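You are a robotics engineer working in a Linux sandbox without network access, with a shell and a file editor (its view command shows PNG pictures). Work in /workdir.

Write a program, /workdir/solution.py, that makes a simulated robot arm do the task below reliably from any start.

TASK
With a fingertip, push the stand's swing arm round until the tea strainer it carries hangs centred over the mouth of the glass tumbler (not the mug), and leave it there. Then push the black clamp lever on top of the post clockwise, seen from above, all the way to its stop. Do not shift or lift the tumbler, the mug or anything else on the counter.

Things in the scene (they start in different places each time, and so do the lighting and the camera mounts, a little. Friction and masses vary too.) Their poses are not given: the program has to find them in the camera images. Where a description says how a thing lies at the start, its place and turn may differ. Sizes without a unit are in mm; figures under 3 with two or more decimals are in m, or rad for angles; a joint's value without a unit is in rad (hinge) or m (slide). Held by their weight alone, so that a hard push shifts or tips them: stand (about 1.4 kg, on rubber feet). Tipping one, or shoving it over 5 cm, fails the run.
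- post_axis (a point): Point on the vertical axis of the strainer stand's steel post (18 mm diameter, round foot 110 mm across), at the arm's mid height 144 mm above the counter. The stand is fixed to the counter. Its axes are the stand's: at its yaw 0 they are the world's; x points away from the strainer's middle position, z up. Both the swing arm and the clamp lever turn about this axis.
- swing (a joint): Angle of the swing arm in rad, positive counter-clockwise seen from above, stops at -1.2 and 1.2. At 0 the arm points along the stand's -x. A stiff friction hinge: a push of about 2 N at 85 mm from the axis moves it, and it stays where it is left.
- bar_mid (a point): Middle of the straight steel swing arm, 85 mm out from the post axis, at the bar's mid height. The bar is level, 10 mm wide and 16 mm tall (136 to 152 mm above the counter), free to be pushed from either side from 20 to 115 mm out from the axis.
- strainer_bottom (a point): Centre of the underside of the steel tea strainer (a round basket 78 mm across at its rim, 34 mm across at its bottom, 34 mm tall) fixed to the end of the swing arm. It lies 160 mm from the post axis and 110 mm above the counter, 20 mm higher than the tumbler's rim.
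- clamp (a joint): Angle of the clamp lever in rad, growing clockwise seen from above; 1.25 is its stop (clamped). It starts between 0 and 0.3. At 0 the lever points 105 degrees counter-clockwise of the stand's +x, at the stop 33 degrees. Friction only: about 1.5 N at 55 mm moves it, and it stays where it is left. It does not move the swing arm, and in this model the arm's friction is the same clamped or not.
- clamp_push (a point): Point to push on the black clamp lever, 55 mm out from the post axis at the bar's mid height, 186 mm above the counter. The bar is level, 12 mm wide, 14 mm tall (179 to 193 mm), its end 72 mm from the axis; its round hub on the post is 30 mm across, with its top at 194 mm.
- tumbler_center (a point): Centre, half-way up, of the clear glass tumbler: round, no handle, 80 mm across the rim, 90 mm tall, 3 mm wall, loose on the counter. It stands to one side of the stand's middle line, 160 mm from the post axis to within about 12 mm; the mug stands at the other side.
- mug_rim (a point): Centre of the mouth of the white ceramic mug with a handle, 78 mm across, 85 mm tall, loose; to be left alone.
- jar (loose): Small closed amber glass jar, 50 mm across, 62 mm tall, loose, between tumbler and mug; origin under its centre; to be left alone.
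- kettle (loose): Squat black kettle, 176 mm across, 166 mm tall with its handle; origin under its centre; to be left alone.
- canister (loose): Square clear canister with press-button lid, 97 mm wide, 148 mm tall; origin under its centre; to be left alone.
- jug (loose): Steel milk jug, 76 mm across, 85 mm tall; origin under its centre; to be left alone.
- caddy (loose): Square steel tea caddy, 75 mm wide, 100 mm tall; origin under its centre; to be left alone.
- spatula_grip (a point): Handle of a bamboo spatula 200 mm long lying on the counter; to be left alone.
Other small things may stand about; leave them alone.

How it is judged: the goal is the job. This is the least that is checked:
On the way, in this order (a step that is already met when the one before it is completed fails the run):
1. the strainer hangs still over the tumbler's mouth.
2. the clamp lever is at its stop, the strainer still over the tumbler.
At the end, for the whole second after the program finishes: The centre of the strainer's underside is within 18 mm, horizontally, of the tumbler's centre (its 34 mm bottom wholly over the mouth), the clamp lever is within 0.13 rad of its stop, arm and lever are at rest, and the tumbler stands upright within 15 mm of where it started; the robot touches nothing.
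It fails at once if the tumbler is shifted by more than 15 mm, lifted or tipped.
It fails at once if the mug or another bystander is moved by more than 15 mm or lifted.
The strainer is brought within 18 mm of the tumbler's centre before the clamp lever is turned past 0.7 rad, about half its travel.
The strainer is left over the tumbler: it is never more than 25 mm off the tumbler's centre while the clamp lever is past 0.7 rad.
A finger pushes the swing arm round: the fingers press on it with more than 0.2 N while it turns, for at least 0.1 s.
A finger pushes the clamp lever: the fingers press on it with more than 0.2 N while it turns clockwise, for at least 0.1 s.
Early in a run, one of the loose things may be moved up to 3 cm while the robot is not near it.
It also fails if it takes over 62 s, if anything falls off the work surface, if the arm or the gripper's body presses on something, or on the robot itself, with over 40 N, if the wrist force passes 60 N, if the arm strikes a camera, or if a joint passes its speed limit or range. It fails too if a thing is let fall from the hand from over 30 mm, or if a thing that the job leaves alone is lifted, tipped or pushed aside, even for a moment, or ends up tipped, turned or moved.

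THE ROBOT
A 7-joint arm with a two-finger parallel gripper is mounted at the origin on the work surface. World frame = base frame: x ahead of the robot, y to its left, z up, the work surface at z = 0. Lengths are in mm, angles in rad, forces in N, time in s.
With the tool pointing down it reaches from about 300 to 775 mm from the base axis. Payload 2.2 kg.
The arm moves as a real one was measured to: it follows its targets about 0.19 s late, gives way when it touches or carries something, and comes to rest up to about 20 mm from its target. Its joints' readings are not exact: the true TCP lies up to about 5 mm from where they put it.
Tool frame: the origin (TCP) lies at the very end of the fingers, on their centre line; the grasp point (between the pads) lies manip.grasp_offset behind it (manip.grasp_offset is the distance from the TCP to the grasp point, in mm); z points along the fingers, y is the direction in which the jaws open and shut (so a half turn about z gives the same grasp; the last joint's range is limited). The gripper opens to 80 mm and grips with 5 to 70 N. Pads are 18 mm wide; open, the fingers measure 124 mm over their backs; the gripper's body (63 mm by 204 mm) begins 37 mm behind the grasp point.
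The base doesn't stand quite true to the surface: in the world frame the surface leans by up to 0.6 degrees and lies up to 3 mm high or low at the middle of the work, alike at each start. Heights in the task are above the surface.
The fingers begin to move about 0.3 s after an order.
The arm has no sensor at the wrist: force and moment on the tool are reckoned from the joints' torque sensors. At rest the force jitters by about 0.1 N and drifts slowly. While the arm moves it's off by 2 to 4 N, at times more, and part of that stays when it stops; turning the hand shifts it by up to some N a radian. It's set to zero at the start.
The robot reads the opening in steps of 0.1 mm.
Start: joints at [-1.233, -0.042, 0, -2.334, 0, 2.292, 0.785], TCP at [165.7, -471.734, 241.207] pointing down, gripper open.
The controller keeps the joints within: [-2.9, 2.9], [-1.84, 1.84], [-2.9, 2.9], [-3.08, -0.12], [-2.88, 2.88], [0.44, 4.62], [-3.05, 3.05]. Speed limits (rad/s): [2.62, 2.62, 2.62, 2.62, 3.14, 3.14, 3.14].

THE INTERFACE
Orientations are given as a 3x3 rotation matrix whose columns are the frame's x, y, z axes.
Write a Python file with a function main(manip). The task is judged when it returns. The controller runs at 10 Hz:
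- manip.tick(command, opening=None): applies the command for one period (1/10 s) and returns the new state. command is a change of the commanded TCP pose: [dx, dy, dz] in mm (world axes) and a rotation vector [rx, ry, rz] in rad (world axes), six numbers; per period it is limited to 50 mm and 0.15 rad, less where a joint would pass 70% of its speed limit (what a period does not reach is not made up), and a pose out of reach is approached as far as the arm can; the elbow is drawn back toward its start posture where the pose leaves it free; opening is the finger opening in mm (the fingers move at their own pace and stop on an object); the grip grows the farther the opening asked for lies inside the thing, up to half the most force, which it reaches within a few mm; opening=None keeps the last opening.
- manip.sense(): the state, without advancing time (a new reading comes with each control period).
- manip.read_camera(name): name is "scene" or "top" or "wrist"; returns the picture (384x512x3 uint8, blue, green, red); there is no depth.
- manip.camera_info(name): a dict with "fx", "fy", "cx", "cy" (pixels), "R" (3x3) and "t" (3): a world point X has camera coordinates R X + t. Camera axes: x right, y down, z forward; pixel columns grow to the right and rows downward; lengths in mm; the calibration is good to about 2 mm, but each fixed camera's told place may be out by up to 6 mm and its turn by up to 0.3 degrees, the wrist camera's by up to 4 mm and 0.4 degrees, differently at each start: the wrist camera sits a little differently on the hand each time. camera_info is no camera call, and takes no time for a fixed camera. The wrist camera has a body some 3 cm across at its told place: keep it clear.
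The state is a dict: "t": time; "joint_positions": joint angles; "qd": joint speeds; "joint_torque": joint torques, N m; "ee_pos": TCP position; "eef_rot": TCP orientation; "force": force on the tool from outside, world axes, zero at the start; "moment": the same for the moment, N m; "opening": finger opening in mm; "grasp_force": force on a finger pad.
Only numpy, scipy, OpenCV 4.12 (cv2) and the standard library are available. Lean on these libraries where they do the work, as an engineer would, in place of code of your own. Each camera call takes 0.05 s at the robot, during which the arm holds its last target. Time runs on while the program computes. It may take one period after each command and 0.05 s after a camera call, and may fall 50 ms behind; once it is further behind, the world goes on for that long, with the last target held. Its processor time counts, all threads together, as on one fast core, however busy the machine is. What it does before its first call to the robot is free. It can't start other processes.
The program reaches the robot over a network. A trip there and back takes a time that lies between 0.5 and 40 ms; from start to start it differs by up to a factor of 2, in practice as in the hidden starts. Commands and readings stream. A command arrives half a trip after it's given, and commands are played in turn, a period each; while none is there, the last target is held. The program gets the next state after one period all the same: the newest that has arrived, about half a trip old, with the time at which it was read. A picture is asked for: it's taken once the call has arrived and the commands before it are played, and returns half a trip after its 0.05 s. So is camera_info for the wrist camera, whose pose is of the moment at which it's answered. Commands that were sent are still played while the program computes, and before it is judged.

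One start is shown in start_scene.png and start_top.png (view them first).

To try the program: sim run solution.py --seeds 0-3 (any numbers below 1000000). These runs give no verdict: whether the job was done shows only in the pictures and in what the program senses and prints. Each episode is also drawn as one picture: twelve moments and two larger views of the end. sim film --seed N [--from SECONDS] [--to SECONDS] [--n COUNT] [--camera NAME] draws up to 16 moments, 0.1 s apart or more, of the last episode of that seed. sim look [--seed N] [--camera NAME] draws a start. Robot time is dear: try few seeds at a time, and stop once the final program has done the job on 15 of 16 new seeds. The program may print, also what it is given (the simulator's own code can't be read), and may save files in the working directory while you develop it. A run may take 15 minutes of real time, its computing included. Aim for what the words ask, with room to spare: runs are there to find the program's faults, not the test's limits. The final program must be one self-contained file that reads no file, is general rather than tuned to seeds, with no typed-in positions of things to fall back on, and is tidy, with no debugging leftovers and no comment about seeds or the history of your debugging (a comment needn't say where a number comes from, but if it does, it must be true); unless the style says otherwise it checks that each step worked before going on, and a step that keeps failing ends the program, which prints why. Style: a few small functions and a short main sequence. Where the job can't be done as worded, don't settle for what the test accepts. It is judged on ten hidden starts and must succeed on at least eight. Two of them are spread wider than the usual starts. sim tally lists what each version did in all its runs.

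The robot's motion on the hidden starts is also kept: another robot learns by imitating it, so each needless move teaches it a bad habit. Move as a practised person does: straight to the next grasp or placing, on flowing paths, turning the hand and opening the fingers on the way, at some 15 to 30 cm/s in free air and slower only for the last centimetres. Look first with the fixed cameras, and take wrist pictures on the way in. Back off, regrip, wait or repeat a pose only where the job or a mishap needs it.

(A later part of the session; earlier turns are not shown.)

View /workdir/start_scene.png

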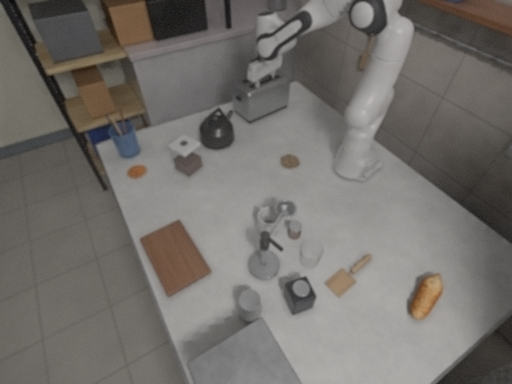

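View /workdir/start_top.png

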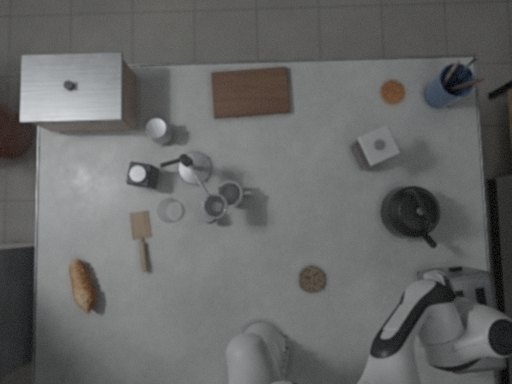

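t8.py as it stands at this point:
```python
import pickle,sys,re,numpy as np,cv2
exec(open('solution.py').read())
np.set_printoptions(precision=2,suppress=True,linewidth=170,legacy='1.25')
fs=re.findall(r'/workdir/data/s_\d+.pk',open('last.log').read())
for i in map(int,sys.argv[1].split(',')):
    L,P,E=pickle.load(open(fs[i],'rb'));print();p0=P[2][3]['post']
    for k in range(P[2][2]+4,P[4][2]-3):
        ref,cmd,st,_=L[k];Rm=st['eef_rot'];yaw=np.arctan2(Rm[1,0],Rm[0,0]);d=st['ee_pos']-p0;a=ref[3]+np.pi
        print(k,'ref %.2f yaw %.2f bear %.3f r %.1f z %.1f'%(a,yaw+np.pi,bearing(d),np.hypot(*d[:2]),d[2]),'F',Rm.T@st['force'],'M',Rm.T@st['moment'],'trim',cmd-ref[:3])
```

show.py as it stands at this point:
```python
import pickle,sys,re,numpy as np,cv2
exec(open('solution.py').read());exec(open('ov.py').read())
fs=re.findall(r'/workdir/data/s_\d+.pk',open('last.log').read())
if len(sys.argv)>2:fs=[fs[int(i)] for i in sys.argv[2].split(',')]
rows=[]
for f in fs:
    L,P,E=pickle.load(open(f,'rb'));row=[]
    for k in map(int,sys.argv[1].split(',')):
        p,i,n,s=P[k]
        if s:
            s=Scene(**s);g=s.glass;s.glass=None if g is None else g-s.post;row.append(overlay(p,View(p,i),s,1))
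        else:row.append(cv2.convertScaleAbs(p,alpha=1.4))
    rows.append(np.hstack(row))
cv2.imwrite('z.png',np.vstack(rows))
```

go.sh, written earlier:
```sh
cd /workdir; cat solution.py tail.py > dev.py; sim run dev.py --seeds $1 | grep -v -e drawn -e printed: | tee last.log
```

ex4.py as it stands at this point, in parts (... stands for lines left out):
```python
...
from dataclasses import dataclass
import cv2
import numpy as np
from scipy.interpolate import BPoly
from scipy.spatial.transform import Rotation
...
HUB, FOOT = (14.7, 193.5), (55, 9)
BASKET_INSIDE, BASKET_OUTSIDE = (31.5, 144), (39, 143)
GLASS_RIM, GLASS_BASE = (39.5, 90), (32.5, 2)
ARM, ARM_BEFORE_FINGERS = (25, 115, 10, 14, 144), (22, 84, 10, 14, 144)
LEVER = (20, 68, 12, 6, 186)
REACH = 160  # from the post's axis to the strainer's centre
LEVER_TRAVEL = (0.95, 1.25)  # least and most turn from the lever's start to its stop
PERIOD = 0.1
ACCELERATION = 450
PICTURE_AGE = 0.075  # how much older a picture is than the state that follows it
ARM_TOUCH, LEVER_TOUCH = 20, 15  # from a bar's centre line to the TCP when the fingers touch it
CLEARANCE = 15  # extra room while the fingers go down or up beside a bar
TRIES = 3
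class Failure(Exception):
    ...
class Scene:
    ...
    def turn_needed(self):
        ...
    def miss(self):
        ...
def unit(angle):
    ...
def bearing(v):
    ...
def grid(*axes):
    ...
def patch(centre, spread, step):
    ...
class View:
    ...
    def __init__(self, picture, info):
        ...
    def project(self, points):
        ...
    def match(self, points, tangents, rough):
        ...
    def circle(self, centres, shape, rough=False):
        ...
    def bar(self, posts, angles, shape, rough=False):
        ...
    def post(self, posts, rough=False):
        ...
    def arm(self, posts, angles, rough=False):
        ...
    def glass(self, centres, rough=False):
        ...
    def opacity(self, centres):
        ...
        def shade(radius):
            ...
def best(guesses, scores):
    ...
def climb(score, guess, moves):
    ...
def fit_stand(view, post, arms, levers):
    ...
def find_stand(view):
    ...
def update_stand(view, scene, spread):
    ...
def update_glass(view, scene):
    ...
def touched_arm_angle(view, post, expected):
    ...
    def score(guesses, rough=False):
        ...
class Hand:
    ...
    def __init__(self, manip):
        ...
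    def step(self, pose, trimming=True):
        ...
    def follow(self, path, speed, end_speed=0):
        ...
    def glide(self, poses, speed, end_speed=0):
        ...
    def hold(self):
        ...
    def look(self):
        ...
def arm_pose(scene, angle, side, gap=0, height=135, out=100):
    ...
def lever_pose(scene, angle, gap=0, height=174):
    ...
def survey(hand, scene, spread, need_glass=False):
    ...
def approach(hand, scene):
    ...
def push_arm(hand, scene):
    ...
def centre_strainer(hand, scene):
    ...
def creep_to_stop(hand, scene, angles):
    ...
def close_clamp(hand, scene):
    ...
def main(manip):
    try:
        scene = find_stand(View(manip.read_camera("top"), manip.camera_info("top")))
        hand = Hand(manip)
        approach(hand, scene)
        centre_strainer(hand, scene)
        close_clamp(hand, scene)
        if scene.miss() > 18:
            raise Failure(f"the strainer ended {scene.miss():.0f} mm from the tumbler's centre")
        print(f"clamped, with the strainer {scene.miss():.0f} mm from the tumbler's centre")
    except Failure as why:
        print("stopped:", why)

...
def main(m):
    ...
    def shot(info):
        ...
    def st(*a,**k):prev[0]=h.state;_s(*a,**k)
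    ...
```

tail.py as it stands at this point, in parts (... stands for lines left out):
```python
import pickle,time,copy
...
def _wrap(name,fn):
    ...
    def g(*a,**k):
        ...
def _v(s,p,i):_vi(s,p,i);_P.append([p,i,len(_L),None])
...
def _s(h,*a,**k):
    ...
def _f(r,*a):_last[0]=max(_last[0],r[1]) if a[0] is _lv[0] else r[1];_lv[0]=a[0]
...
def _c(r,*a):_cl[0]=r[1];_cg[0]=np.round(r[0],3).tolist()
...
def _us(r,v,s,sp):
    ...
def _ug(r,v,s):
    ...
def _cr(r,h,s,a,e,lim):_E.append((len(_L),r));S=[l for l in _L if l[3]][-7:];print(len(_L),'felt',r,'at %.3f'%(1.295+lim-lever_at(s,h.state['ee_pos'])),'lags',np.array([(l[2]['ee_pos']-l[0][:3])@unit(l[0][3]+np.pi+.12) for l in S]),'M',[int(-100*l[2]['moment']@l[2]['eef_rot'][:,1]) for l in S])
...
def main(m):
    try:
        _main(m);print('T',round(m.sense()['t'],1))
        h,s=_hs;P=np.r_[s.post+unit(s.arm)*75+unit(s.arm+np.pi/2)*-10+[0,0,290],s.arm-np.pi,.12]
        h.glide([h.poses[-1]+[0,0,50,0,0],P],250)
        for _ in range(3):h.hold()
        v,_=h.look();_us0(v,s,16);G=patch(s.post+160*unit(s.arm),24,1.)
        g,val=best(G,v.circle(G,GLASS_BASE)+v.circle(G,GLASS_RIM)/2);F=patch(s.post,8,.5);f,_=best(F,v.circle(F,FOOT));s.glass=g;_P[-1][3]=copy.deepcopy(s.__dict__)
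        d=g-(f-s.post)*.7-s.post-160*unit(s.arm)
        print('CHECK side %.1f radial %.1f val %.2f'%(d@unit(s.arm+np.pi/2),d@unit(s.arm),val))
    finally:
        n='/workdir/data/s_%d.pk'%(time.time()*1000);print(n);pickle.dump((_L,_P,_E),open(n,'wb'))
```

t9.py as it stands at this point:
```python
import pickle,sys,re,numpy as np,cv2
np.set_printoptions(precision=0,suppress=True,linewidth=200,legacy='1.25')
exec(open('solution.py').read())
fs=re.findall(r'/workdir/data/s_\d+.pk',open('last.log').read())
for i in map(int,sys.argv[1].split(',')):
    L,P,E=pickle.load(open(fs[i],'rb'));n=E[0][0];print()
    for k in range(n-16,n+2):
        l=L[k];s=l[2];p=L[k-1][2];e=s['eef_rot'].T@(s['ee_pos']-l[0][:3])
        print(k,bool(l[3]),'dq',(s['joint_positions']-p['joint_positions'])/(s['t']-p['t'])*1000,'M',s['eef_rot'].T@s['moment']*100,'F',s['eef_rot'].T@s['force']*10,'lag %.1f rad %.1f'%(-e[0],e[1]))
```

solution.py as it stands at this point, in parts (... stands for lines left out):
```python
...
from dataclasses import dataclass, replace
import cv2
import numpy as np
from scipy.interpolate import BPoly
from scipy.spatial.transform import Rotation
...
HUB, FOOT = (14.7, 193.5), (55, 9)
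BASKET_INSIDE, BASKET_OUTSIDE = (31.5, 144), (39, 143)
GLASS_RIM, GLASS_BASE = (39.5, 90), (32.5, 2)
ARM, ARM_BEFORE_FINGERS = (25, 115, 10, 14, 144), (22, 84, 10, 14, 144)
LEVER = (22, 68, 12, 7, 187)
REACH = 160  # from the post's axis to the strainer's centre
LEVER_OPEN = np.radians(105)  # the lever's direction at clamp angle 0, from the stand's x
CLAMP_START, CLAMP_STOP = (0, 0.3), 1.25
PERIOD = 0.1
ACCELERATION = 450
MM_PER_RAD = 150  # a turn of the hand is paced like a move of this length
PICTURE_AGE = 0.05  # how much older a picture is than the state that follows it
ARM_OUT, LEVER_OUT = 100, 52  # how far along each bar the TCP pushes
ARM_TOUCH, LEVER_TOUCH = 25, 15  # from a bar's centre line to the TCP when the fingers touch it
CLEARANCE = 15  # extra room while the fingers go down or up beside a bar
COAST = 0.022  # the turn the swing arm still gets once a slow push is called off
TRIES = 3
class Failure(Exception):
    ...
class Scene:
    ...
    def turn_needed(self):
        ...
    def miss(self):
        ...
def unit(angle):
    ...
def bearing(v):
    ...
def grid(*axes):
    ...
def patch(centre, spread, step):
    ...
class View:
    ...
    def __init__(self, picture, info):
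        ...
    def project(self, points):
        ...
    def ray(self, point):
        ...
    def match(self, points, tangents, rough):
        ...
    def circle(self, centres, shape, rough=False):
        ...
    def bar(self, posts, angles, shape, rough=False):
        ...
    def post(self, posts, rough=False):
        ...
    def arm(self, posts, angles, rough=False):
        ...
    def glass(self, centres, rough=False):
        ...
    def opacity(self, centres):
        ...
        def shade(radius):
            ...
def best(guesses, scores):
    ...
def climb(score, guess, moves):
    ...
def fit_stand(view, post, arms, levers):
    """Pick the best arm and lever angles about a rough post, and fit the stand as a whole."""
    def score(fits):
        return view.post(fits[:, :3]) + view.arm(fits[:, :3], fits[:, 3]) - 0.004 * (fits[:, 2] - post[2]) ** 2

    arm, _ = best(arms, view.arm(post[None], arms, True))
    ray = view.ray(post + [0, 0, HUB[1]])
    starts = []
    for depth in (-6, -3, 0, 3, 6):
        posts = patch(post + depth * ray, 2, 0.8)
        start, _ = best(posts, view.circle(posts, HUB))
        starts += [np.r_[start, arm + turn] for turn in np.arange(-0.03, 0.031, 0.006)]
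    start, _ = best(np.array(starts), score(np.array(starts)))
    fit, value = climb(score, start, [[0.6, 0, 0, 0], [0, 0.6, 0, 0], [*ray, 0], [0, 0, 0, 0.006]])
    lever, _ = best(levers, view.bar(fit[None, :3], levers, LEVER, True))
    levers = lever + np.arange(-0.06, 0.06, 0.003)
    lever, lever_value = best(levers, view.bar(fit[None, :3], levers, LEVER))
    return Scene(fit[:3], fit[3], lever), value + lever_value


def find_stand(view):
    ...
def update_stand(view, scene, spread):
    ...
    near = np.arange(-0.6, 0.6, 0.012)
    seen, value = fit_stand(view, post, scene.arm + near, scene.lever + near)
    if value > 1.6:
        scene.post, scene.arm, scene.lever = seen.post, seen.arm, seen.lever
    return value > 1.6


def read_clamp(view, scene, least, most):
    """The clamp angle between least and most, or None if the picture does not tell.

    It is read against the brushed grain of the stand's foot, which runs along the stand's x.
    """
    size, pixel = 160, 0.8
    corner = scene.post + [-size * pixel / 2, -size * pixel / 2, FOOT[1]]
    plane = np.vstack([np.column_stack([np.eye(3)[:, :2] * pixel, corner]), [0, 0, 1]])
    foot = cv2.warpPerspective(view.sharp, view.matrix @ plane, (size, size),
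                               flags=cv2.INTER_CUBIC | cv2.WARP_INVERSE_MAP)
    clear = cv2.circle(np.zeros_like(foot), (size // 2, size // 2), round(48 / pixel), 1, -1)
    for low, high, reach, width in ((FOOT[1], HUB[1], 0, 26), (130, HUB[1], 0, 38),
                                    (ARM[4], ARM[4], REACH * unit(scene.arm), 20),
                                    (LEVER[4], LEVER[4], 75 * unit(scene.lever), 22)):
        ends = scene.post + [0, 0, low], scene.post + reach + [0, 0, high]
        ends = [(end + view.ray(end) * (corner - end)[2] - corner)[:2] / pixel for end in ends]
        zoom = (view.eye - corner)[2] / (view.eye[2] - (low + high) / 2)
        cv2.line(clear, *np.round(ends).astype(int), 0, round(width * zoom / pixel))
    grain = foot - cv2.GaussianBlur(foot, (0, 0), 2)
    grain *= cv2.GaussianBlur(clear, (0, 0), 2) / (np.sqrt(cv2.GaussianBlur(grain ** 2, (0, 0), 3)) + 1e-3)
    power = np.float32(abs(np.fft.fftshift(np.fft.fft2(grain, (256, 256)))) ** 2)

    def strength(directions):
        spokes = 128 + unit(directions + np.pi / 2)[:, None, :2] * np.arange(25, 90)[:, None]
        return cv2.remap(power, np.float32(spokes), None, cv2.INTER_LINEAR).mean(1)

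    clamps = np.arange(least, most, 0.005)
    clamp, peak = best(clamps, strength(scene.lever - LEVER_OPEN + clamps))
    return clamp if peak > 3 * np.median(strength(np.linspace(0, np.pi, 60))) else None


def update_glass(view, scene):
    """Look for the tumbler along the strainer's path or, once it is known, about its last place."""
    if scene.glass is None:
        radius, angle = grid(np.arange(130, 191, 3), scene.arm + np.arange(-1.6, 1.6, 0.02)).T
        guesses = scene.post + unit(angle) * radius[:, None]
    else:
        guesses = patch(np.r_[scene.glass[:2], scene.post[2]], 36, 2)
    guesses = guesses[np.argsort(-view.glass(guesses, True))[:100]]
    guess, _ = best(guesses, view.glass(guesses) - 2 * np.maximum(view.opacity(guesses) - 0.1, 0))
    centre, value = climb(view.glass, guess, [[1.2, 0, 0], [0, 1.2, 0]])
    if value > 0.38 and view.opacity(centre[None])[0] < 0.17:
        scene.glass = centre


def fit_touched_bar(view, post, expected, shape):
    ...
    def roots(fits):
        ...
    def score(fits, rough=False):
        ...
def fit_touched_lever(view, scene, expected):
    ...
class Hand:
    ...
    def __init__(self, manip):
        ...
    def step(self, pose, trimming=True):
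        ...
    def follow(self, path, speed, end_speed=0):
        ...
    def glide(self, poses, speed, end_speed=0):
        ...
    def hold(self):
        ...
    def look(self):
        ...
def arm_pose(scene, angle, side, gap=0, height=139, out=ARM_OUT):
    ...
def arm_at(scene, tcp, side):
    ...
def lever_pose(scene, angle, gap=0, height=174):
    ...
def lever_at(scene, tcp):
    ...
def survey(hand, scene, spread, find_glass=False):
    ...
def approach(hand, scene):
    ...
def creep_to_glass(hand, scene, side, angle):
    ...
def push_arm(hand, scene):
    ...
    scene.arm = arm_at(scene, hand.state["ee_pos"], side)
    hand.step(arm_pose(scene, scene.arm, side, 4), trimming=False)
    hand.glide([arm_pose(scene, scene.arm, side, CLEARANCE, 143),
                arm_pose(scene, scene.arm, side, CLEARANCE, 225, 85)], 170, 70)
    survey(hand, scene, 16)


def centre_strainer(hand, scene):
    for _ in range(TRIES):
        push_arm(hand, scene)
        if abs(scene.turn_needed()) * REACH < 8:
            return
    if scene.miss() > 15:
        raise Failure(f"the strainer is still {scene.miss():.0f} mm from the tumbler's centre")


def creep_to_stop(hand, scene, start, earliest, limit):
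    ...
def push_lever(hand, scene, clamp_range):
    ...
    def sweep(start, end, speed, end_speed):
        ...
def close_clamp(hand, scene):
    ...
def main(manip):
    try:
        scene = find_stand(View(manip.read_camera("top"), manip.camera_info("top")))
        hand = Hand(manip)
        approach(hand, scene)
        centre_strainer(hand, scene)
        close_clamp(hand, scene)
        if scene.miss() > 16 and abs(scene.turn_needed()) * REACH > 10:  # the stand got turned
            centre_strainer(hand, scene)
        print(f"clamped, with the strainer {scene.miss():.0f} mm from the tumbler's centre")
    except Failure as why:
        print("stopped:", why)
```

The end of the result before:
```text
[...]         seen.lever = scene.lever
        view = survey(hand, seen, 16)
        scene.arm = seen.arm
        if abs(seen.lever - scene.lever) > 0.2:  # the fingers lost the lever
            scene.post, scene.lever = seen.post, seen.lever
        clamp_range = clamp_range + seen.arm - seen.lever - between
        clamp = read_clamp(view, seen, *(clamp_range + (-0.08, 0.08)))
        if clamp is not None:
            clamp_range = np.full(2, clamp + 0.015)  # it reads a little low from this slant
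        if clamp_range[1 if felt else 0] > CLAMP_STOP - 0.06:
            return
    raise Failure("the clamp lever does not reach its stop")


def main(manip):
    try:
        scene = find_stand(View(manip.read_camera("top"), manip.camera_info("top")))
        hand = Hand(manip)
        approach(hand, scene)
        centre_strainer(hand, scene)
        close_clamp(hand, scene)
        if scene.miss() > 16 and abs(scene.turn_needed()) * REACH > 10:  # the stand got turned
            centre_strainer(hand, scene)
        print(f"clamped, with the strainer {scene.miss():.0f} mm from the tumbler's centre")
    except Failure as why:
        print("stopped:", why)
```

```bash
cd /workdir; python3 - <<'E'
s=open('solution.py').read()
def rep(a,b):
    global s
    assert s.count(a)==1,a
    s=s.replace(a,b)
rep('''    levers = lever + np.arange(-0.06, 0.06, 0.003)
    lever, lever_value = best(levers, view.bar(fit[None, :3], levers, LEVER))
    return Scene(fit[:3], fit[3], lever), value + lever_value
''','''    near = lever + np.arange(-0.06, 0.06, 0.003)
    lever, lever_value = best(near, view.bar(fit[None, :3], near, LEVER))
    return Scene(fit[:3], fit[3], lever if lever_value > 0.25 else levers.mean()), value + lever_value
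''')
rep("    if value > 0.38 and view","    if value > (0.3 if scene.glass is None else 0.38) and view")
rep('''def read_clamp(view, scene, least, most):
    """The clamp angle between least and most, or None if the picture does not tell.

    It is read against the brushed grain of the stand's foot, which runs along the stand's x.
    """
''','''def foot_grain(view, scene):
    """The fine texture of the stand's foot from straight above, blanked where the stand hides it."""
''')
rep('''    grain *= cv2.GaussianBlur(clear, (0, 0), 2) / (np.sqrt(cv2.GaussianBlur(grain ** 2, (0, 0), 3)) + 1e-3)
    power = np.float32(abs(np.fft.fftshift(np.fft.fft2(grain, (256, 256)))) ** 2)
''','''    return grain * cv2.GaussianBlur(clear, (0, 0), 2) / (np.sqrt(cv2.GaussianBlur(grain ** 2, (0, 0), 3)) + 1e-3)


def read_clamp(view, scene, least, most):
    """The clamp angle between least and most, or None if the picture does not tell.

    It is read against the brushed grain of the stand's foot, which runs along the stand's x.
    """
    power = np.float32(abs(np.fft.fftshift(np.fft.fft2(foot_grain(view, scene), (256, 256)))) ** 2)
''')
rep('''        print(f"clamped, with the strainer {scene''','''        if scene.miss() > 18:
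            raise Failure(f"the strainer ended {scene.miss():.0f} mm from the tumbler's centre")
        print(f"clamped, with the strainer about {scene''')
rep('''def centre_strainer(hand, scene):
''','''def centre_strainer(hand, scene):
    """Push the swing arm until a picture shows it pointing at the tumbler."""
''')
open('solution.py','w').write(s)
t=open('tail.py').read()
t=t.replace("v.circle(G,GLASS_BASE)+v.circle(G,GLASS_RIM)/2","v.glass(G)").replace("24,1.)","20,1.)").replace("h,s=_hs;","h,s=_hs;g0=s.glass;").replace("val %.2f'%(d@unit(s.arm+np.pi/2),d@unit(s.arm),val))","val %.2f total %.1f glass_shift %.1f'%(d@unit(s.arm+np.pi/2),d@unit(s.arm),val,np.hypot(*d[:2]),np.hypot(*(g-g0)[:2])))")
open('tail.py','w').write(t)
E
bash go.sh 100-107 | grep -v -e data/; cp last.log a.log; python3 - <<'E'
import pickle,re,cv2,numpy as np
exec(open('/workdir/solution.py').read());exec(open('/workdir/ov.py').read())
T=[]
for f in re.findall(r'/workdir/data/s_\d+.pk',open('/workdir/last.log').read()):
    p,i,n,s=pickle.load(open(f,'rb'))[1][-1];s=Scene(**s);s.glass=s.glass-s.post;T.append(overlay(p,View(p,i),s)[:680,270:770])
cv2.imwrite('/workdir/z.png',np.vstack([np.hstack(T[:4]),np.hstack(T[4:])]))
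E
```

View /workdir/z.png

```text
seed 100: ran (14.81 s, 0.06 s of it while the program computed)
  peaks (forces smoothed over 0.04 s; joint_speed as a share of its limit): {'wrist_N': 2.44, 'joint_speed': 0.44}
    28 stand True [682.7 -29.1  -2. ] arm 2.508 lever 0.944 val 2.76 
       glass None val 0.68 [651.9 126.1  -2. ] r 158.2 b 1.767
    35 stand True [680.7 -28.   -3. ] arm 2.510 lever 0.959 val 2.63 side -120.7 miss 116.7
       glass None val 0.62 [649.  125.8  -3. ] r 157.0 b 1.774
    55 touch ahead 0.032 val 0.87 [2.02, -3.075, -4.0]
    70 stand True [682.6 -29.7  -1.2] arm 1.751 lever 0.947 val 2.38 side 5.1 miss 5.2
    92 touch ahead 0.011 val 0.82 [0.381, 0.5, 2.0]
       clamp 0.791 range 0.49 0.95
    106 felt True at 1.224 lags [5.  5.4 5.8 6.1 6.5 6.8 7.8] M [37, 39, 40, 38, 42, 59, 63]
    116 stand True [679.4 -32.5  -5.8] arm 1.730 lever -0.059 val 3.07 side 4.9 miss 5.0
       clamp 1.25 range 0.90 1.36
    clamped, with the strainer about 9 mm from the tumbler's centre
    T 12.1
    CHECK side 5.2 radial -0.7 val 0.27 total 5.3 glass_shift 6.0
seed 101: ran (14.93 s, 0.07 s of it while the program computed)
  peaks (forces smoothed over 0.04 s; joint_speed as a share of its limit): {'wrist_N': 4.07, 'joint_speed': 0.66}
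    25 stand True [575.3  -8.2  -0.8] arm 2.826 lever 1.392 val 3.76 
       glass None val 0.70 [436.6 -90.1  -0.8] r 161.1 b 3.675
    32 stand True [576.1  -7.7  -2.2] arm 2.823 lever 1.401 val 3.10 side 136.5 miss 133.2
       glass None val 0.61 [436.3 -88.1  -2.2] r 161.3 b 3.664
    54 touch ahead 0.004 val 0.92 [3.482, 2.25, -4.0]
    68 stand True [570.1 -12.6  -5. ] arm 3.676 lever 1.725 val 2.86 side -3.3 miss 7.1
    89 touch ahead -0.056 val 0.88 [1.088, -1.675, 0.0]
       clamp 0.832 range 0.56 1.02
    102 felt True at 1.291 lags [2.  2.  2.1 2.  2.  2.3 3.1] M [-9, -13, -14, -12, -14, 12, 36]
    112 stand True [568.6 -12.8  -5.2] arm 3.642 lever 0.648 val 3.06 side 2.7 miss 8.2
       clamp 1.233 range 0.96 1.42
    clamped, with the strainer about 7 mm from the tumbler's centre
    T 11.8
    CHECK side 3.5 radial -2.5 val 0.27 total 4.3 glass_shift 7.8
seed 102: ran (15.42 s, 0.07 s of it while the program computed)
  peaks (forces smoothed over 0.04 s; joint_speed as a share of its limit): {'wrist_N': 4.13, 'joint_speed': 0.62}
    26 stand True [583.9  56.9  -5. ] arm 3.199 lever 1.904 val 3.27 
       glass None val 0.72 [499.8 -83.1  -5. ] r 163.4 b 4.172
    33 stand True [584.7  59.7  -5.5] arm 3.202 lever 1.910 val 2.66 side 155.9 miss 152.8
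       glass None val 0.60 [500.7 -79.7  -5.5] r 162.8 b 4.170
    57 touch ahead 0.028 val 0.93 [3.968, -2.525, -4.75]
    72 stand True [577.2  58.7 -10.2] arm 4.242 lever 2.114 val 2.60 side -5.4 miss 5.7
    93 touch ahead -0.076 val 0.97 [1.461, -0.075, -2.0]
       clamp 0.838 range 0.57 1.03
    106 felt True at 1.303 lags [1.6 1.6 1.6 1.6 1.5 1.6 2.1] M [25, 25, 24, 28, 26, 26, 37]
    116 stand True [576.9  53.3 -11.8] arm 4.213 lever 1.023 val 2.87 side -3.3 miss 7.5
       clamp 1.237 range 0.98 1.44
    clamped, with the strainer about 2 mm from the tumbler's centre
    T 12.2
    CHECK side -9.3 radial 0.8 val 0.25 total 9.3 glass_shift 5.4
seed 103: ran (13.72 s, 0.07 s of it while the program computed)
  peaks (forces smoothed over 0.04 s; joint_speed as a share of its limit): {'wrist_N': 2.97, 'joint_speed': 0.5}
    22 stand True [ 598.8 -182.5   -2.5] arm 2.560 lever 1.226 val 3.69 
       glass None val 0.62 [515.6 -57.8  -2.5] r 149.9 b 2.160
    30 stand True [ 598.2 -178.7   -2.5] arm 2.561 lever 1.229 val 2.76 side -62.5 miss 60.9
       glass None val 0.51 [514.5 -54.4  -2.5] r 149.8 b 2.164
    44 touch ahead 0.049 val 0.93 [2.43, -0.675, -3.625]
    61 stand True [ 598.3 -178.6   -3.2] arm 2.148 lever 1.232 val 2.88 side 2.7 miss 10.6
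    83 touch ahead 0.013 val 1.00 [0.669, 2.25, 0.0]
       clamp 0.848 range 0.48 0.94
    95 felt True at 1.244 lags [2.6 2.8 3.1 3.2 3.3 3.4 4.6] M [60, 67, 86, 70, 50, 35, 63]
    105 stand True [ 594.1 -182.    -8.2] arm 2.137 lever 0.271 val 3.10 side -1.4 miss 9.7
       clamp 1.231 range 0.87 1.33
    clamped, with the strainer about 11 mm from the tumbler's centre
    T 11.1
    CHECK side 3.3 radial -8.1 val 0.38 total 8.7 glass_shift 4.9
seed 104: ran (14.44 s, 0.07 s of it while the program computed)
  peaks (forces smoothed over 0.04 s; joint_speed as a share of its limit): {'wrist_N': 2.49, 'joint_speed': 0.49}
    27 stand True [642.1  -4.2  -0.8] arm 2.636 lever 1.211 val 3.68 
       glass None val 0.83 [567.7 140.   -0.8] r 162.3 b 2.047
    34 stand True [640.2  -2.5  -2. ] arm 2.637 lever 1.217 val 2.72 side -95.2 miss 93.8
       glass None val 0.73 [565.1 142.3  -2. ] r 163.1 b 2.050
    52 touch ahead 0.023 val 1.16 [2.255, -2.225, -4.375]
    67 stand True [643.6  -5.   -5.2] arm 2.035 lever 1.226 val 2.78 side 4.0 miss 8.0
    88 touch ahead -0.014 val 1.01 [0.636, -0.5, 2.0]
       clamp 0.825 range 0.51 0.97
    102 felt True at 1.263 lags [3.9 4.1 4.3 4.6 4.8 5.1 6.5] M [21, 23, 24, 22, 25, 43, 50]
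    112 stand True [637.7  -8.2  -7.2] arm 2.016 lever 0.205 val 3.51 side 0.7 miss 7.2
       clamp 1.247 range 0.92 1.38
    clamped, with the strainer about 10 mm from the tumbler's centre
    T 11.8
    CHECK side 5.4 radial 3.8 val 0.29 total 6.6 glass_shift 8.3
seed 105: ran (14.74 s, 0.07 s of it while the program computed)
  peaks (forces smoothed over 0.04 s; joint_speed as a share of its limit): {'wrist_N': 4.35, 'joint_speed': 0.66}
    26 stand True [598.4 -10.7  -1.5] arm 2.839 lever 1.337 val 3.51 
       glass None val 0.72 [451.6 -79.8  -1.5] r 162.2 b 3.581
    33 stand True [599.  -10.4  -3.5] arm 2.836 lever 1.343 val 2.91 side 119.3 miss 117.7
       glass None val 0.59 [451.9 -78.1  -3.5] r 161.9 b 3.573
    53 touch ahead 0.064 val 0.92 [3.452, 3.175, -1.25]
    66 stand True [596.7 -10.7  -4.2] arm 3.615 lever 1.547 val 2.89 side -6.1 miss 6.1
    87 touch ahead -0.113 val 1.01 [0.85, -6.15, 2.0]
       clamp 0.872 range 0.62 1.08
    99 felt True at 1.270 lags [2.2 2.3 2.2 2.2 2.3 2.4 3.2] M [10, 6, 5, 13, 11, 16, 22]
    109 stand True [589.2 -14.1  -5. ] arm 3.590 lever 0.467 val 2.66 side -1.9 miss 8.7
       clamp 1.23 range 0.97 1.43
    clamped, with the strainer about 2 mm from the tumbler's centre
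    T 11.5
    CHECK side -1.9 radial 1.5 val 0.30 total 2.4 glass_shift 5.1
seed 106: ran (14.32 s, 0.07 s of it while the program computed)
  peaks (forces smoothed over 0.04 s; joint_speed as a share of its limit): {'wrist_N': 3.1, 'joint_speed': 0.5}
    23 stand True [629.6 -94.2  -0.8] arm 3.177 lever 1.761 val 3.46 
       glass None val 0.81 [503.9 -13.2  -0.8] r 149.5 b 2.569
    30 stand True [629.2 -91.9  -2.5] arm 3.185 lever 1.770 val 3.25 side -96.6 miss 92.2
       glass None val 0.75 [503.6 -11.5  -2.5] r 149.1 b 2.573
    48 touch ahead 0.042 val 1.00 [2.795, -4.225, -6.375]
    64 stand True [629.9 -90.   -2.2] arm 2.599 lever 1.776 val 2.88 side -2.1 miss 11.5
    86 touch ahead -0.056 val 0.86 [1.152, -3.425, 2.0]
       clamp 0.784 range 0.54 1.00
    101 felt True at 1.281 lags [3.4 3.8 4.2 4.6 4.8 4.9 5.9] M [30, 23, 24, 24, 21, 62, 58]
    111 stand True [625.4 -96.4  -8.2] arm 2.572 lever 0.672 val 3.35 side -6.3 miss 13.1
       clamp 1.242 range 1.00 1.46
    clamped, with the strainer about 12 mm from the tumbler's centre
    T 11.7
    CHECK side -2.4 radial -6.2 val 0.44 total 6.6 glass_shift 2.8
seed 107: ran (15.17 s, 0.08 s of it while the program computed)
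  peaks (forces smoothed over 0.04 s; joint_speed as a share of its limit): {'wrist_N': 4.22, 'joint_speed': 0.65}
    24 stand True [632.8 -61.3  -2.8] arm 2.925 lever 1.684 val 3.31 
       glass None val 0.70 [ 500.4 -144.5   -2.8] r 156.4 b 3.702
    31 stand True [633.6 -61.9  -5.8] arm 2.920 lever 1.690 val 2.80 side 124.3 miss 120.0
       glass None val 0.56 [ 500.1 -143.3   -5.8] r 156.4 b 3.689
    52 touch ahead 0.028 val 1.02 [3.56, 0.325, -2.0]
    67 stand True [630.3 -62.2  -6.8] arm 3.729 lever 1.831 val 3.08 side -4.9 miss 8.2
    88 touch ahead -0.095 val 0.97 [1.147, -5.575, 2.0]
       clamp 0.704 range 0.60 1.06
    102 felt True at 1.274 lags [2.  2.  2.  2.  2.1 2.2 2.9] M [25, 16, 15, 6, 9, 27, 39]
    112 stand True [625.3 -65.3  -8. ] arm 3.713 lever 0.599 val 2.68 side -2.2 miss 12.7
       clamp 1.22 range 1.14 1.60
    clamped, with the strainer about 7 mm from the tumbler's centre
    T 11.9
    CHECK side -2.2 radial -4.8 val 0.26 total 5.3 glass_shift 4.7
8 run
```

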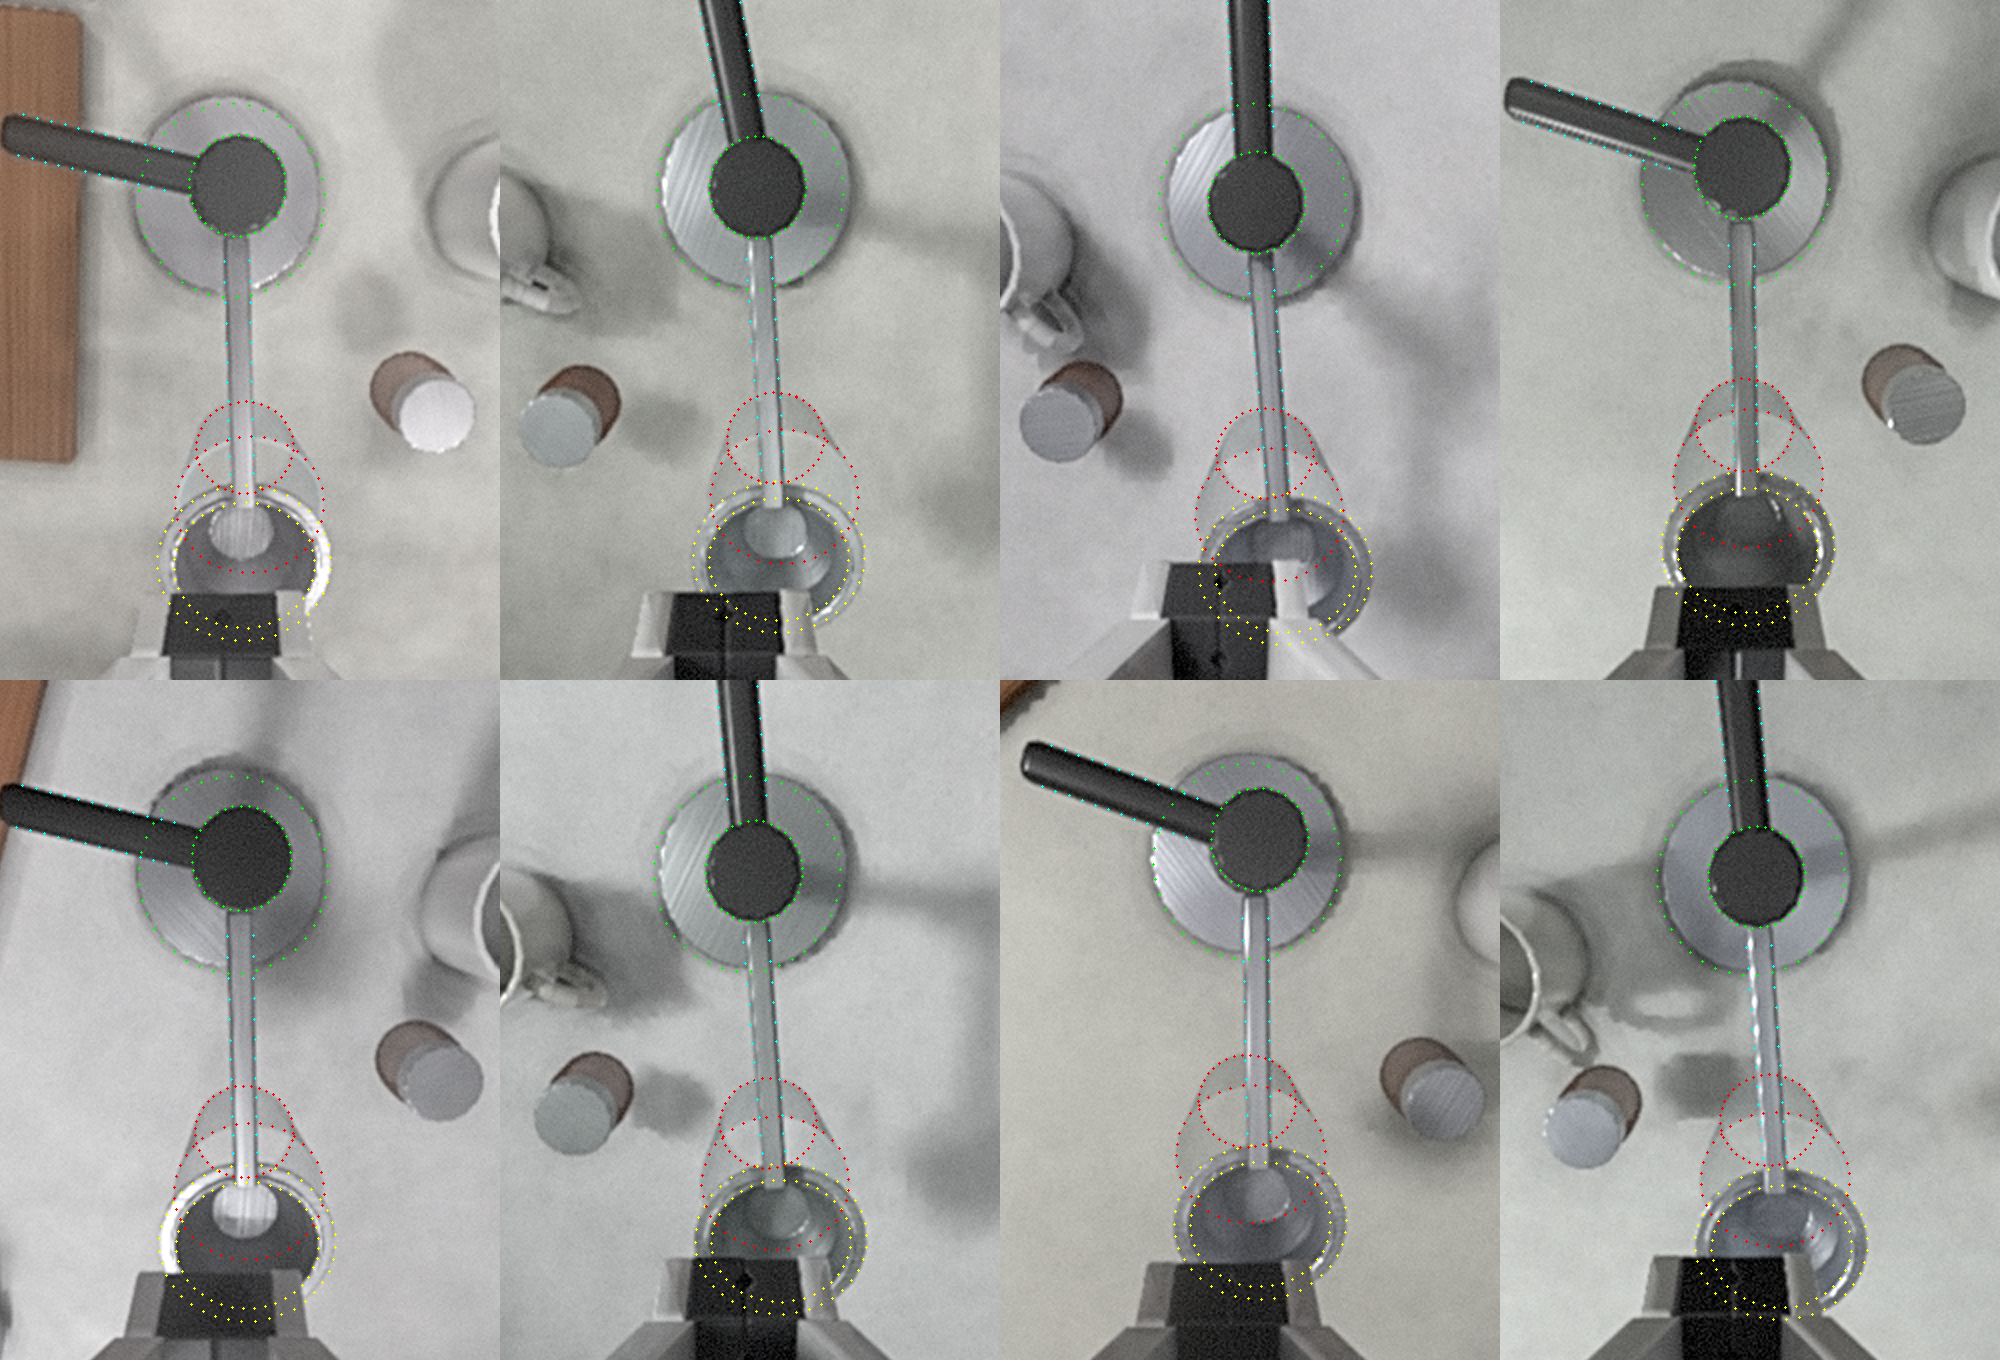

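```bash
cd /workdir; python3 t8.py 1,5,6 | cut -c1-150; python3 show.py 3 1,5,2,6
```

View /workdir/z.png

```text

36 ref 2.97 yaw 2.99 bear 2.453 r 104.9 z 166.8 F [-0.79  1.41 -2.16] M [0.05 0.07 0.45] trim [ 3.88  3.52 -0.17]
37 ref 2.97 yaw 2.99 bear 2.467 r 106.0 z 154.2 F [-2.51  1.28 -1.14] M [0.1  0.04 0.55] trim [ 3.8   3.72 -0.63]
38 ref 2.97 yaw 2.98 bear 2.487 r 106.7 z 143.2 F [-1.38  2.06 -1.12] M [ 0.1  -0.03  0.58] trim [ 3.83  4.07 -1.47]
39 ref 2.97 yaw 2.98 bear 2.508 r 106.3 z 136.7 F [-1.68  1.72 -1.1 ] M [0.05 0.01 0.5 ] trim [ 4.09  4.36 -1.87]
40 ref 2.97 yaw 2.98 bear 2.529 r 104.6 z 134.6 F [-2.04  0.97 -1.73] M [-0.06  0.14  0.38] trim [ 4.42  4.67 -1.43]
41 ref 3.03 yaw 2.97 bear 2.545 r 102.7 z 134.5 F [-2.17  1.1  -0.57] M [ 0.06 -0.11  0.43] trim [ 4.45  4.71 -0.59]
42 ref 3.09 yaw 2.99 bear 2.545 r 101.4 z 135.2 F [-2.39  0.36 -0.26] M [ 0.18 -0.25  0.45] trim [ 4.25  4.53 -0.1 ]
43 ref 3.15 yaw 3.04 bear 2.549 r 99.8 z 135.7 F [-2.52 -1.37 -1.29] M [ 0.5  -0.44  0.42] trim [3.89 4.32 0.32]
44 ref 3.21 yaw 3.09 bear 2.572 r 99.1 z 135.3 F [-1.86 -1.88 -3.17] M [ 0.49 -0.35  0.33] trim [3.06 3.66 0.68]
45 ref 3.27 yaw 3.15 bear 2.622 r 98.5 z 135.3 F [-2.2  -3.03 -2.76] M [ 0.5  -0.59  0.13] trim [2.   2.65 1.09]
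46 ref 3.33 yaw 3.21 bear 2.695 r 98.1 z 135.7 F [-1.29 -2.64 -0.58] M [ 0.44 -0.47  0.07] trim [0.89 1.51 1.5 ]
47 ref 3.39 yaw 3.27 bear 2.779 r 97.5 z 136.2 F [-1.13 -0.93 -0.31] M [ 0.39 -0.06  0.39] trim [-0.12  0.45  1.87]
48 ref 3.45 yaw 3.33 bear 2.868 r 96.8 z 136.6 F [0.51 1.15 0.27] M [ 0.49 -0.25  0.59] trim [-1.05 -0.39  2.18]
49 ref 3.51 yaw 3.39 bear 2.958 r 96.4 z 136.8 F [-0.76  0.89 -0.72] M [0.36 0.08 0.63] trim [-1.9  -0.97  2.45]
50 ref 3.57 yaw 3.45 bear 3.045 r 97.0 z 136.5 F [ 0.78  1.39 -1.53] M [0.31 0.25 0.61] trim [-2.7  -1.28  2.69]
51 ref 3.63 yaw 3.51 bear 3.123 r 99.4 z 136.1 F [-0.33  1.07 -0.07] M [ 0.37 -0.1   0.55] trim [-3.38 -1.36  2.97]
52 ref 3.68 yaw 3.57 bear 3.177 r 102.3 z 136.2 F [-0.63  1.35  1.37] M [ 0.62 -0.37  0.71] trim [-3.78 -1.29  3.28]
53 ref 3.69 yaw 3.63 bear 3.225 r 104.3 z 136.4 F [-0.79 -0.44  1.15] M [ 0.45 -0.22  0.36] trim [-3.88 -1.3   3.65]
54 ref 3.72 yaw 3.68 bear 3.295 r 105.6 z 136.8 F [-1.92 -0.35  0.1 ] M [0.25 0.04 0.37] trim [-3.61 -1.53  4.16]
55 ref 3.74 yaw 3.69 bear 3.313 r 105.9 z 136.9 F [-1.72 -1.01  0.02] M [0.27 0.11 0.32] trim [-3.61 -1.53  4.16]
56 ref 3.76 yaw 3.71 bear 3.328 r 106.1 z 137.0 F [-1.97 -1.47 -0.08] M [0.26 0.12 0.28] trim [-3.61 -1.53  4.16]
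57 ref 3.78 yaw 3.73 bear 3.347 r 106.5 z 137.1 F [-2.53 -1.71  0.21] M [0.25 0.14 0.3 ] trim [-3.61 -1.53  4.16]
58 ref 3.80 yaw 3.76 bear 3.369 r 106.9 z 137.2 F [-2.88 -1.25  0.21] M [0.27 0.14 0.39] trim [-3.61 -1.53  4.16]
59 ref 3.83 yaw 3.78 bear 3.391 r 107.3 z 137.5 F [-2.53 -0.66  0.75] M [ 0.36 -0.    0.47] trim [-3.61 -1.53  4.16]
60 ref 3.79 yaw 3.80 bear 3.412 r 107.8 z 137.8 F [-2.28 -0.19  0.92] M [ 0.39 -0.04  0.48] trim [-3.61 -1.53  4.16]
61 ref 3.79 yaw 3.80 bear 3.419 r 107.8 z 137.9 F [-3.22  1.37 -0.17] M [ 0.16 -0.11  0.6 ] trim [-3.61 -1.53  4.16]
62 ref 3.79 yaw 3.80 bear 3.398 r 106.8 z 138.5 F [-3.89  2.39 -0.52] M [0.15 0.01 0.85] trim [-3.04 -1.51  4.29]
63 ref 3.79 yaw 3.80 bear 3.365 r 104.8 z 142.1 F [-4.24  2.9   0.67] M [ 0.26 -0.15  0.99] trim [-2.93 -1.15  4.33]
64 ref 3.79 yaw 3.80 bear 3.322 r 102.6 z 151.1 F [-3.48  2.11  1.91] M [ 0.37 -0.47  0.82] trim [-2.98 -0.89  4.49]

37 ref 2.99 yaw 3.00 bear 2.455 r 104.5 z 166.8 F [-2.9   0.85 -1.1 ] M [0.12 0.1  0.53] trim [ 4.33  3.48 -0.17]
38 ref 2.99 yaw 3.00 bear 2.464 r 105.2 z 154.3 F [-3.    1.19 -0.86] M [0.14 0.1  0.58] trim [ 4.14  3.6  -0.56]
39 ref 2.99 yaw 3.00 bear 2.483 r 105.6 z 143.5 F [-3.47  1.79  0.59] M [ 0.28 -0.1   0.72] trim [ 3.87  3.79 -1.32]
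40 ref 2.99 yaw 3.00 bear 2.503 r 104.8 z 137.0 F [-3.38  1.22  0.52] M [ 0.2  -0.1   0.59] trim [ 3.74  3.95 -1.71]
41 ref 2.99 yaw 2.99 bear 2.526 r 102.9 z 134.9 F [-3.21  0.54  0.14] M [ 0.18 -0.11  0.48] trim [ 3.61  4.14 -1.32]
42 ref 3.05 yaw 2.99 bear 2.535 r 101.5 z 135.0 F [-3.83 -0.47 -0.24] M [ 0.43 -0.36  0.51] trim [ 3.19  4.1  -0.54]
43 ref 3.11 yaw 3.01 bear 2.532 r 101.2 z 135.3 F [-4.16 -0.47 -0.31] M [ 0.49 -0.21  0.68] trim [ 2.73  3.77 -0.1 ]
44 ref 3.17 yaw 3.05 bear 2.543 r 100.9 z 135.0 F [-3.68 -1.46 -2.75] M [ 0.63 -0.38  0.58] trim [2.19 3.32 0.31]
45 ref 3.23 yaw 3.11 bear 2.583 r 100.5 z 135.0 F [-3.89 -1.94 -1.86] M [ 0.75 -0.61  0.56] trim [1.36 2.4  0.76]
46 ref 3.29 yaw 3.16 bear 2.651 r 99.9 z 135.3 F [-3.75 -2.21 -1.08] M [ 0.66 -0.53  0.45] trim [0.43 1.27 1.2 ]
47 ref 3.35 yaw 3.22 bear 2.734 r 99.1 z 135.7 F [-3.59 -2.23  0.05] M [ 0.48 -0.19  0.39] trim [-0.45  0.18  1.6 ]
48 ref 3.41 yaw 3.28 bear 2.822 r 98.3 z 136.1 F [-1.87 -0.53 -0.87] M [0.37 0.2  0.52] trim [-1.24 -0.67  1.96]
49 ref 3.47 yaw 3.34 bear 2.904 r 97.5 z 136.7 F [-2.84 -0.9  -1.34] M [0.22 0.48 0.52] trim [-1.96 -1.27  2.28]
50 ref 3.53 yaw 3.40 bear 2.981 r 96.9 z 137.4 F [-3.13 -0.61 -1.83] M [0.19 0.59 0.57] trim [-2.68 -1.64  2.52]
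51 ref 3.58 yaw 3.46 bear 3.058 r 96.9 z 137.8 F [-2.89 -1.34 -1.46] M [0.14 0.57 0.48] trim [-3.4  -1.88  2.71]
52 ref 3.60 yaw 3.52 bear 3.132 r 98.4 z 137.6 F [-2.22 -1.92 -1.2 ] M [0.07 0.49 0.26] trim [-4.11 -1.97  2.85]
53 ref 3.63 yaw 3.58 bear 3.220 r 101.9 z 137.4 F [-2.77 -1.64 -0.97] M [-0.01  0.32  0.19] trim [-5.03 -1.94  3.13]
54 ref 3.65 yaw 3.60 bear 3.226 r 103.0 z 137.4 F [-1.76 -1.57 -1.  ] M [0.12 0.39 0.29] trim [-5.03 -1.94  3.13]
55 ref 3.67 yaw 3.62 bear 3.227 r 104.2 z 137.4 F [-2.43 -1.65 -0.8 ] M [0.13 0.4  0.34] trim [-5.03 -1.94  3.13]
56 ref 3.69 yaw 3.64 bear 3.233 r 104.9 z 137.5 F [-2.48 -2.34 -0.13] M [0.2  0.32 0.27] trim [-5.03 -1.94  3.13]
57 ref 3.71 yaw 3.67 bear 3.255 r 105.5 z 137.5 F [-1.92 -2.65 -0.31] M [0.15 0.31 0.15] trim [-5.03 -1.94  3.13]
58 ref 3.65 yaw 3.69 bear 3.286 r 105.9 z 137.5 F [-2.48 -1.72  0.13] M [0.22 0.25 0.26] trim [-5.03 -1.94  3.13]
59 ref 3.65 yaw 3.68 bear 3.303 r 106.0 z 137.4 F [-4.06 -0.25 -0.56] M [0.02 0.11 0.38] trim [-5.03 -1.94  3.13]
60 ref 3.65 yaw 3.67 bear 3.272 r 105.3 z 137.8 F [-5.46  1.94  0.57] M [0.25 0.04 0.92] trim [-4.67 -2.06  3.31]
61 ref 3.65 yaw 3.67 bear 3.222 r 103.9 z 141.5 F [-6.19  1.83  1.4 ] M [0.32 0.09 1.01] trim [-4.63 -1.66  3.39]
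62 ref 3.65 yaw 3.67 bear 3.177 r 103.1 z 150.2 F [-5.9   2.14  1.92] M [ 0.45 -0.08  1.07] trim [-4.68 -1.42  3.59]

34 ref 3.03 yaw 3.04 bear 3.596 r 103.5 z 166.9 F [-0.69  2.63 -2.16] M [-0.22 -0.74 -0.29] trim [4.36 0.54 0.74]
35 ref 3.03 yaw 3.05 bear 3.584 r 103.7 z 154.6 F [-1.44  2.35 -1.45] M [-0.2  -0.76 -0.24] trim [3.9  0.68 0.33]
36 ref 3.03 yaw 3.05 bear 3.568 r 103.5 z 144.1 F [-1.92  1.71 -0.31] M [-0.14 -0.72 -0.15] trim [ 3.1   0.92 -0.5 ]
37 ref 3.03 yaw 3.05 bear 3.545 r 102.4 z 137.9 F [-1.28  3.03  0.53] M [-0.22 -0.56 -0.29] trim [ 2.33  1.19 -1.03]
38 ref 3.03 yaw 3.05 bear 3.510 r 100.7 z 135.7 F [-1.26  3.07 -0.28] M [-0.24 -0.62 -0.31] trim [ 1.53  1.37 -0.81]
39 ref 2.97 yaw 3.05 bear 3.471 r 98.8 z 135.2 F [-1.61  2.6  -1.09] M [-0.18 -0.7  -0.32] trim [ 0.64  1.64 -0.18]
40 ref 2.91 yaw 3.03 bear 3.446 r 97.9 z 134.5 F [-0.76  3.6  -0.91] M [-0.26 -0.58 -0.39] trim [0.06 1.82 0.24]
41 ref 2.85 yaw 2.98 bear 3.412 r 97.8 z 133.1 F [ 0.12  5.01 -2.58] M [-0.58 -0.63 -0.4 ] trim [-0.54  1.83  0.74]
42 ref 2.79 yaw 2.92 bear 3.368 r 98.1 z 133.0 F [-1.26  4.9  -1.33] M [-0.55 -0.6  -0.31] trim [-1.23  2.14  1.39]
43 ref 2.73 yaw 2.87 bear 3.307 r 98.5 z 133.6 F [0.44 6.05 0.71] M [-0.62 -0.33 -0.5 ] trim [-1.89  2.68  2.05]
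44 ref 2.67 yaw 2.81 bear 3.232 r 98.3 z 134.0 F [-0.87  5.07  0.02] M [-0.57 -0.52 -0.38] trim [-2.48  3.24  2.64]
45 ref 2.61 yaw 2.75 bear 3.155 r 98.1 z 134.4 F [-0.38  5.21 -0.65] M [-0.58 -0.56 -0.42] trim [-3.04  3.68  3.19]
46 ref 2.56 yaw 2.69 bear 3.079 r 98.1 z 134.8 F [1.01 4.45 0.73] M [-0.48 -0.24 -0.35] trim [-3.59  3.96  3.7 ]
47 ref 2.54 yaw 2.63 bear 3.007 r 99.2 z 135.1 F [2.18 3.42 0.26] M [-0.41 -0.11 -0.25] trim [-4.18  4.11  4.19]
48 ref 2.52 yaw 2.57 bear 2.927 r 101.7 z 136.5 F [ 0.05  2.78 -0.47] M [-0.33 -0.43 -0.21] trim [-4.95  4.16  4.98]
49 ref 2.50 yaw 2.55 bear 2.918 r 102.6 z 136.9 F [-0.03  2.86 -0.48] M [-0.34 -0.47 -0.18] trim [-4.95  4.16  4.98]
50 ref 2.48 yaw 2.53 bear 2.916 r 103.6 z 137.0 F [ 0.76  3.28 -0.03] M [-0.37 -0.3  -0.21] trim [-4.95  4.16  4.98]
51 ref 2.45 yaw 2.51 bear 2.906 r 104.5 z 137.2 F [ 1.27  3.47 -0.01] M [-0.39 -0.23 -0.26] trim [-4.95  4.16  4.98]
52 ref 2.43 yaw 2.49 bear 2.887 r 105.3 z 137.4 F [1.13 3.74 0.13] M [-0.41 -0.24 -0.26] trim [-4.95  4.16  4.98]
53 ref 2.41 yaw 2.47 bear 2.863 r 105.8 z 137.6 F [ 0.46  2.96 -0.79] M [-0.36 -0.39 -0.18] trim [-4.95  4.16  4.98]
54 ref 2.39 yaw 2.44 bear 2.840 r 106.3 z 137.7 F [ 1.31  3.41 -0.91] M [-0.41 -0.37 -0.26] trim [-4.95  4.16  4.98]
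55 ref 2.37 yaw 2.42 bear 2.818 r 106.8 z 138.0 F [ 1.55  3.71 -1.23] M [-0.44 -0.42 -0.29] trim [-4.95  4.16  4.98]
56 ref 2.42 yaw 2.40 bear 2.798 r 107.3 z 138.2 F [ 1.82  3.62 -0.77] M [-0.45 -0.37 -0.27] trim [-4.95  4.16  4.98]
57 ref 2.42 yaw 2.40 bear 2.793 r 107.3 z 138.3 F [ 1.27  2.34 -1.04] M [-0.2  -0.49 -0.27] trim [-4.95  4.16  4.98]
58 ref 2.42 yaw 2.41 bear 2.809 r 106.6 z 139.1 F [-0.52  0.67 -0.53] M [-0.02 -0.62 -0.11] trim [-4.35  4.35  5.05]
59 ref 2.42 yaw 2.41 bear 2.843 r 104.7 z 143.2 F [-1.32  0.69  1.  ] M [ 0.02 -0.53 -0.07] trim [-4.3   3.98  5.04]
60 ref 2.42 yaw 2.42 bear 2.895 r 103.0 z 152.2 F [-1.98  0.58  1.66] M [ 0.02 -0.53  0.01] trim [-4.37  3.71  5.16]
```

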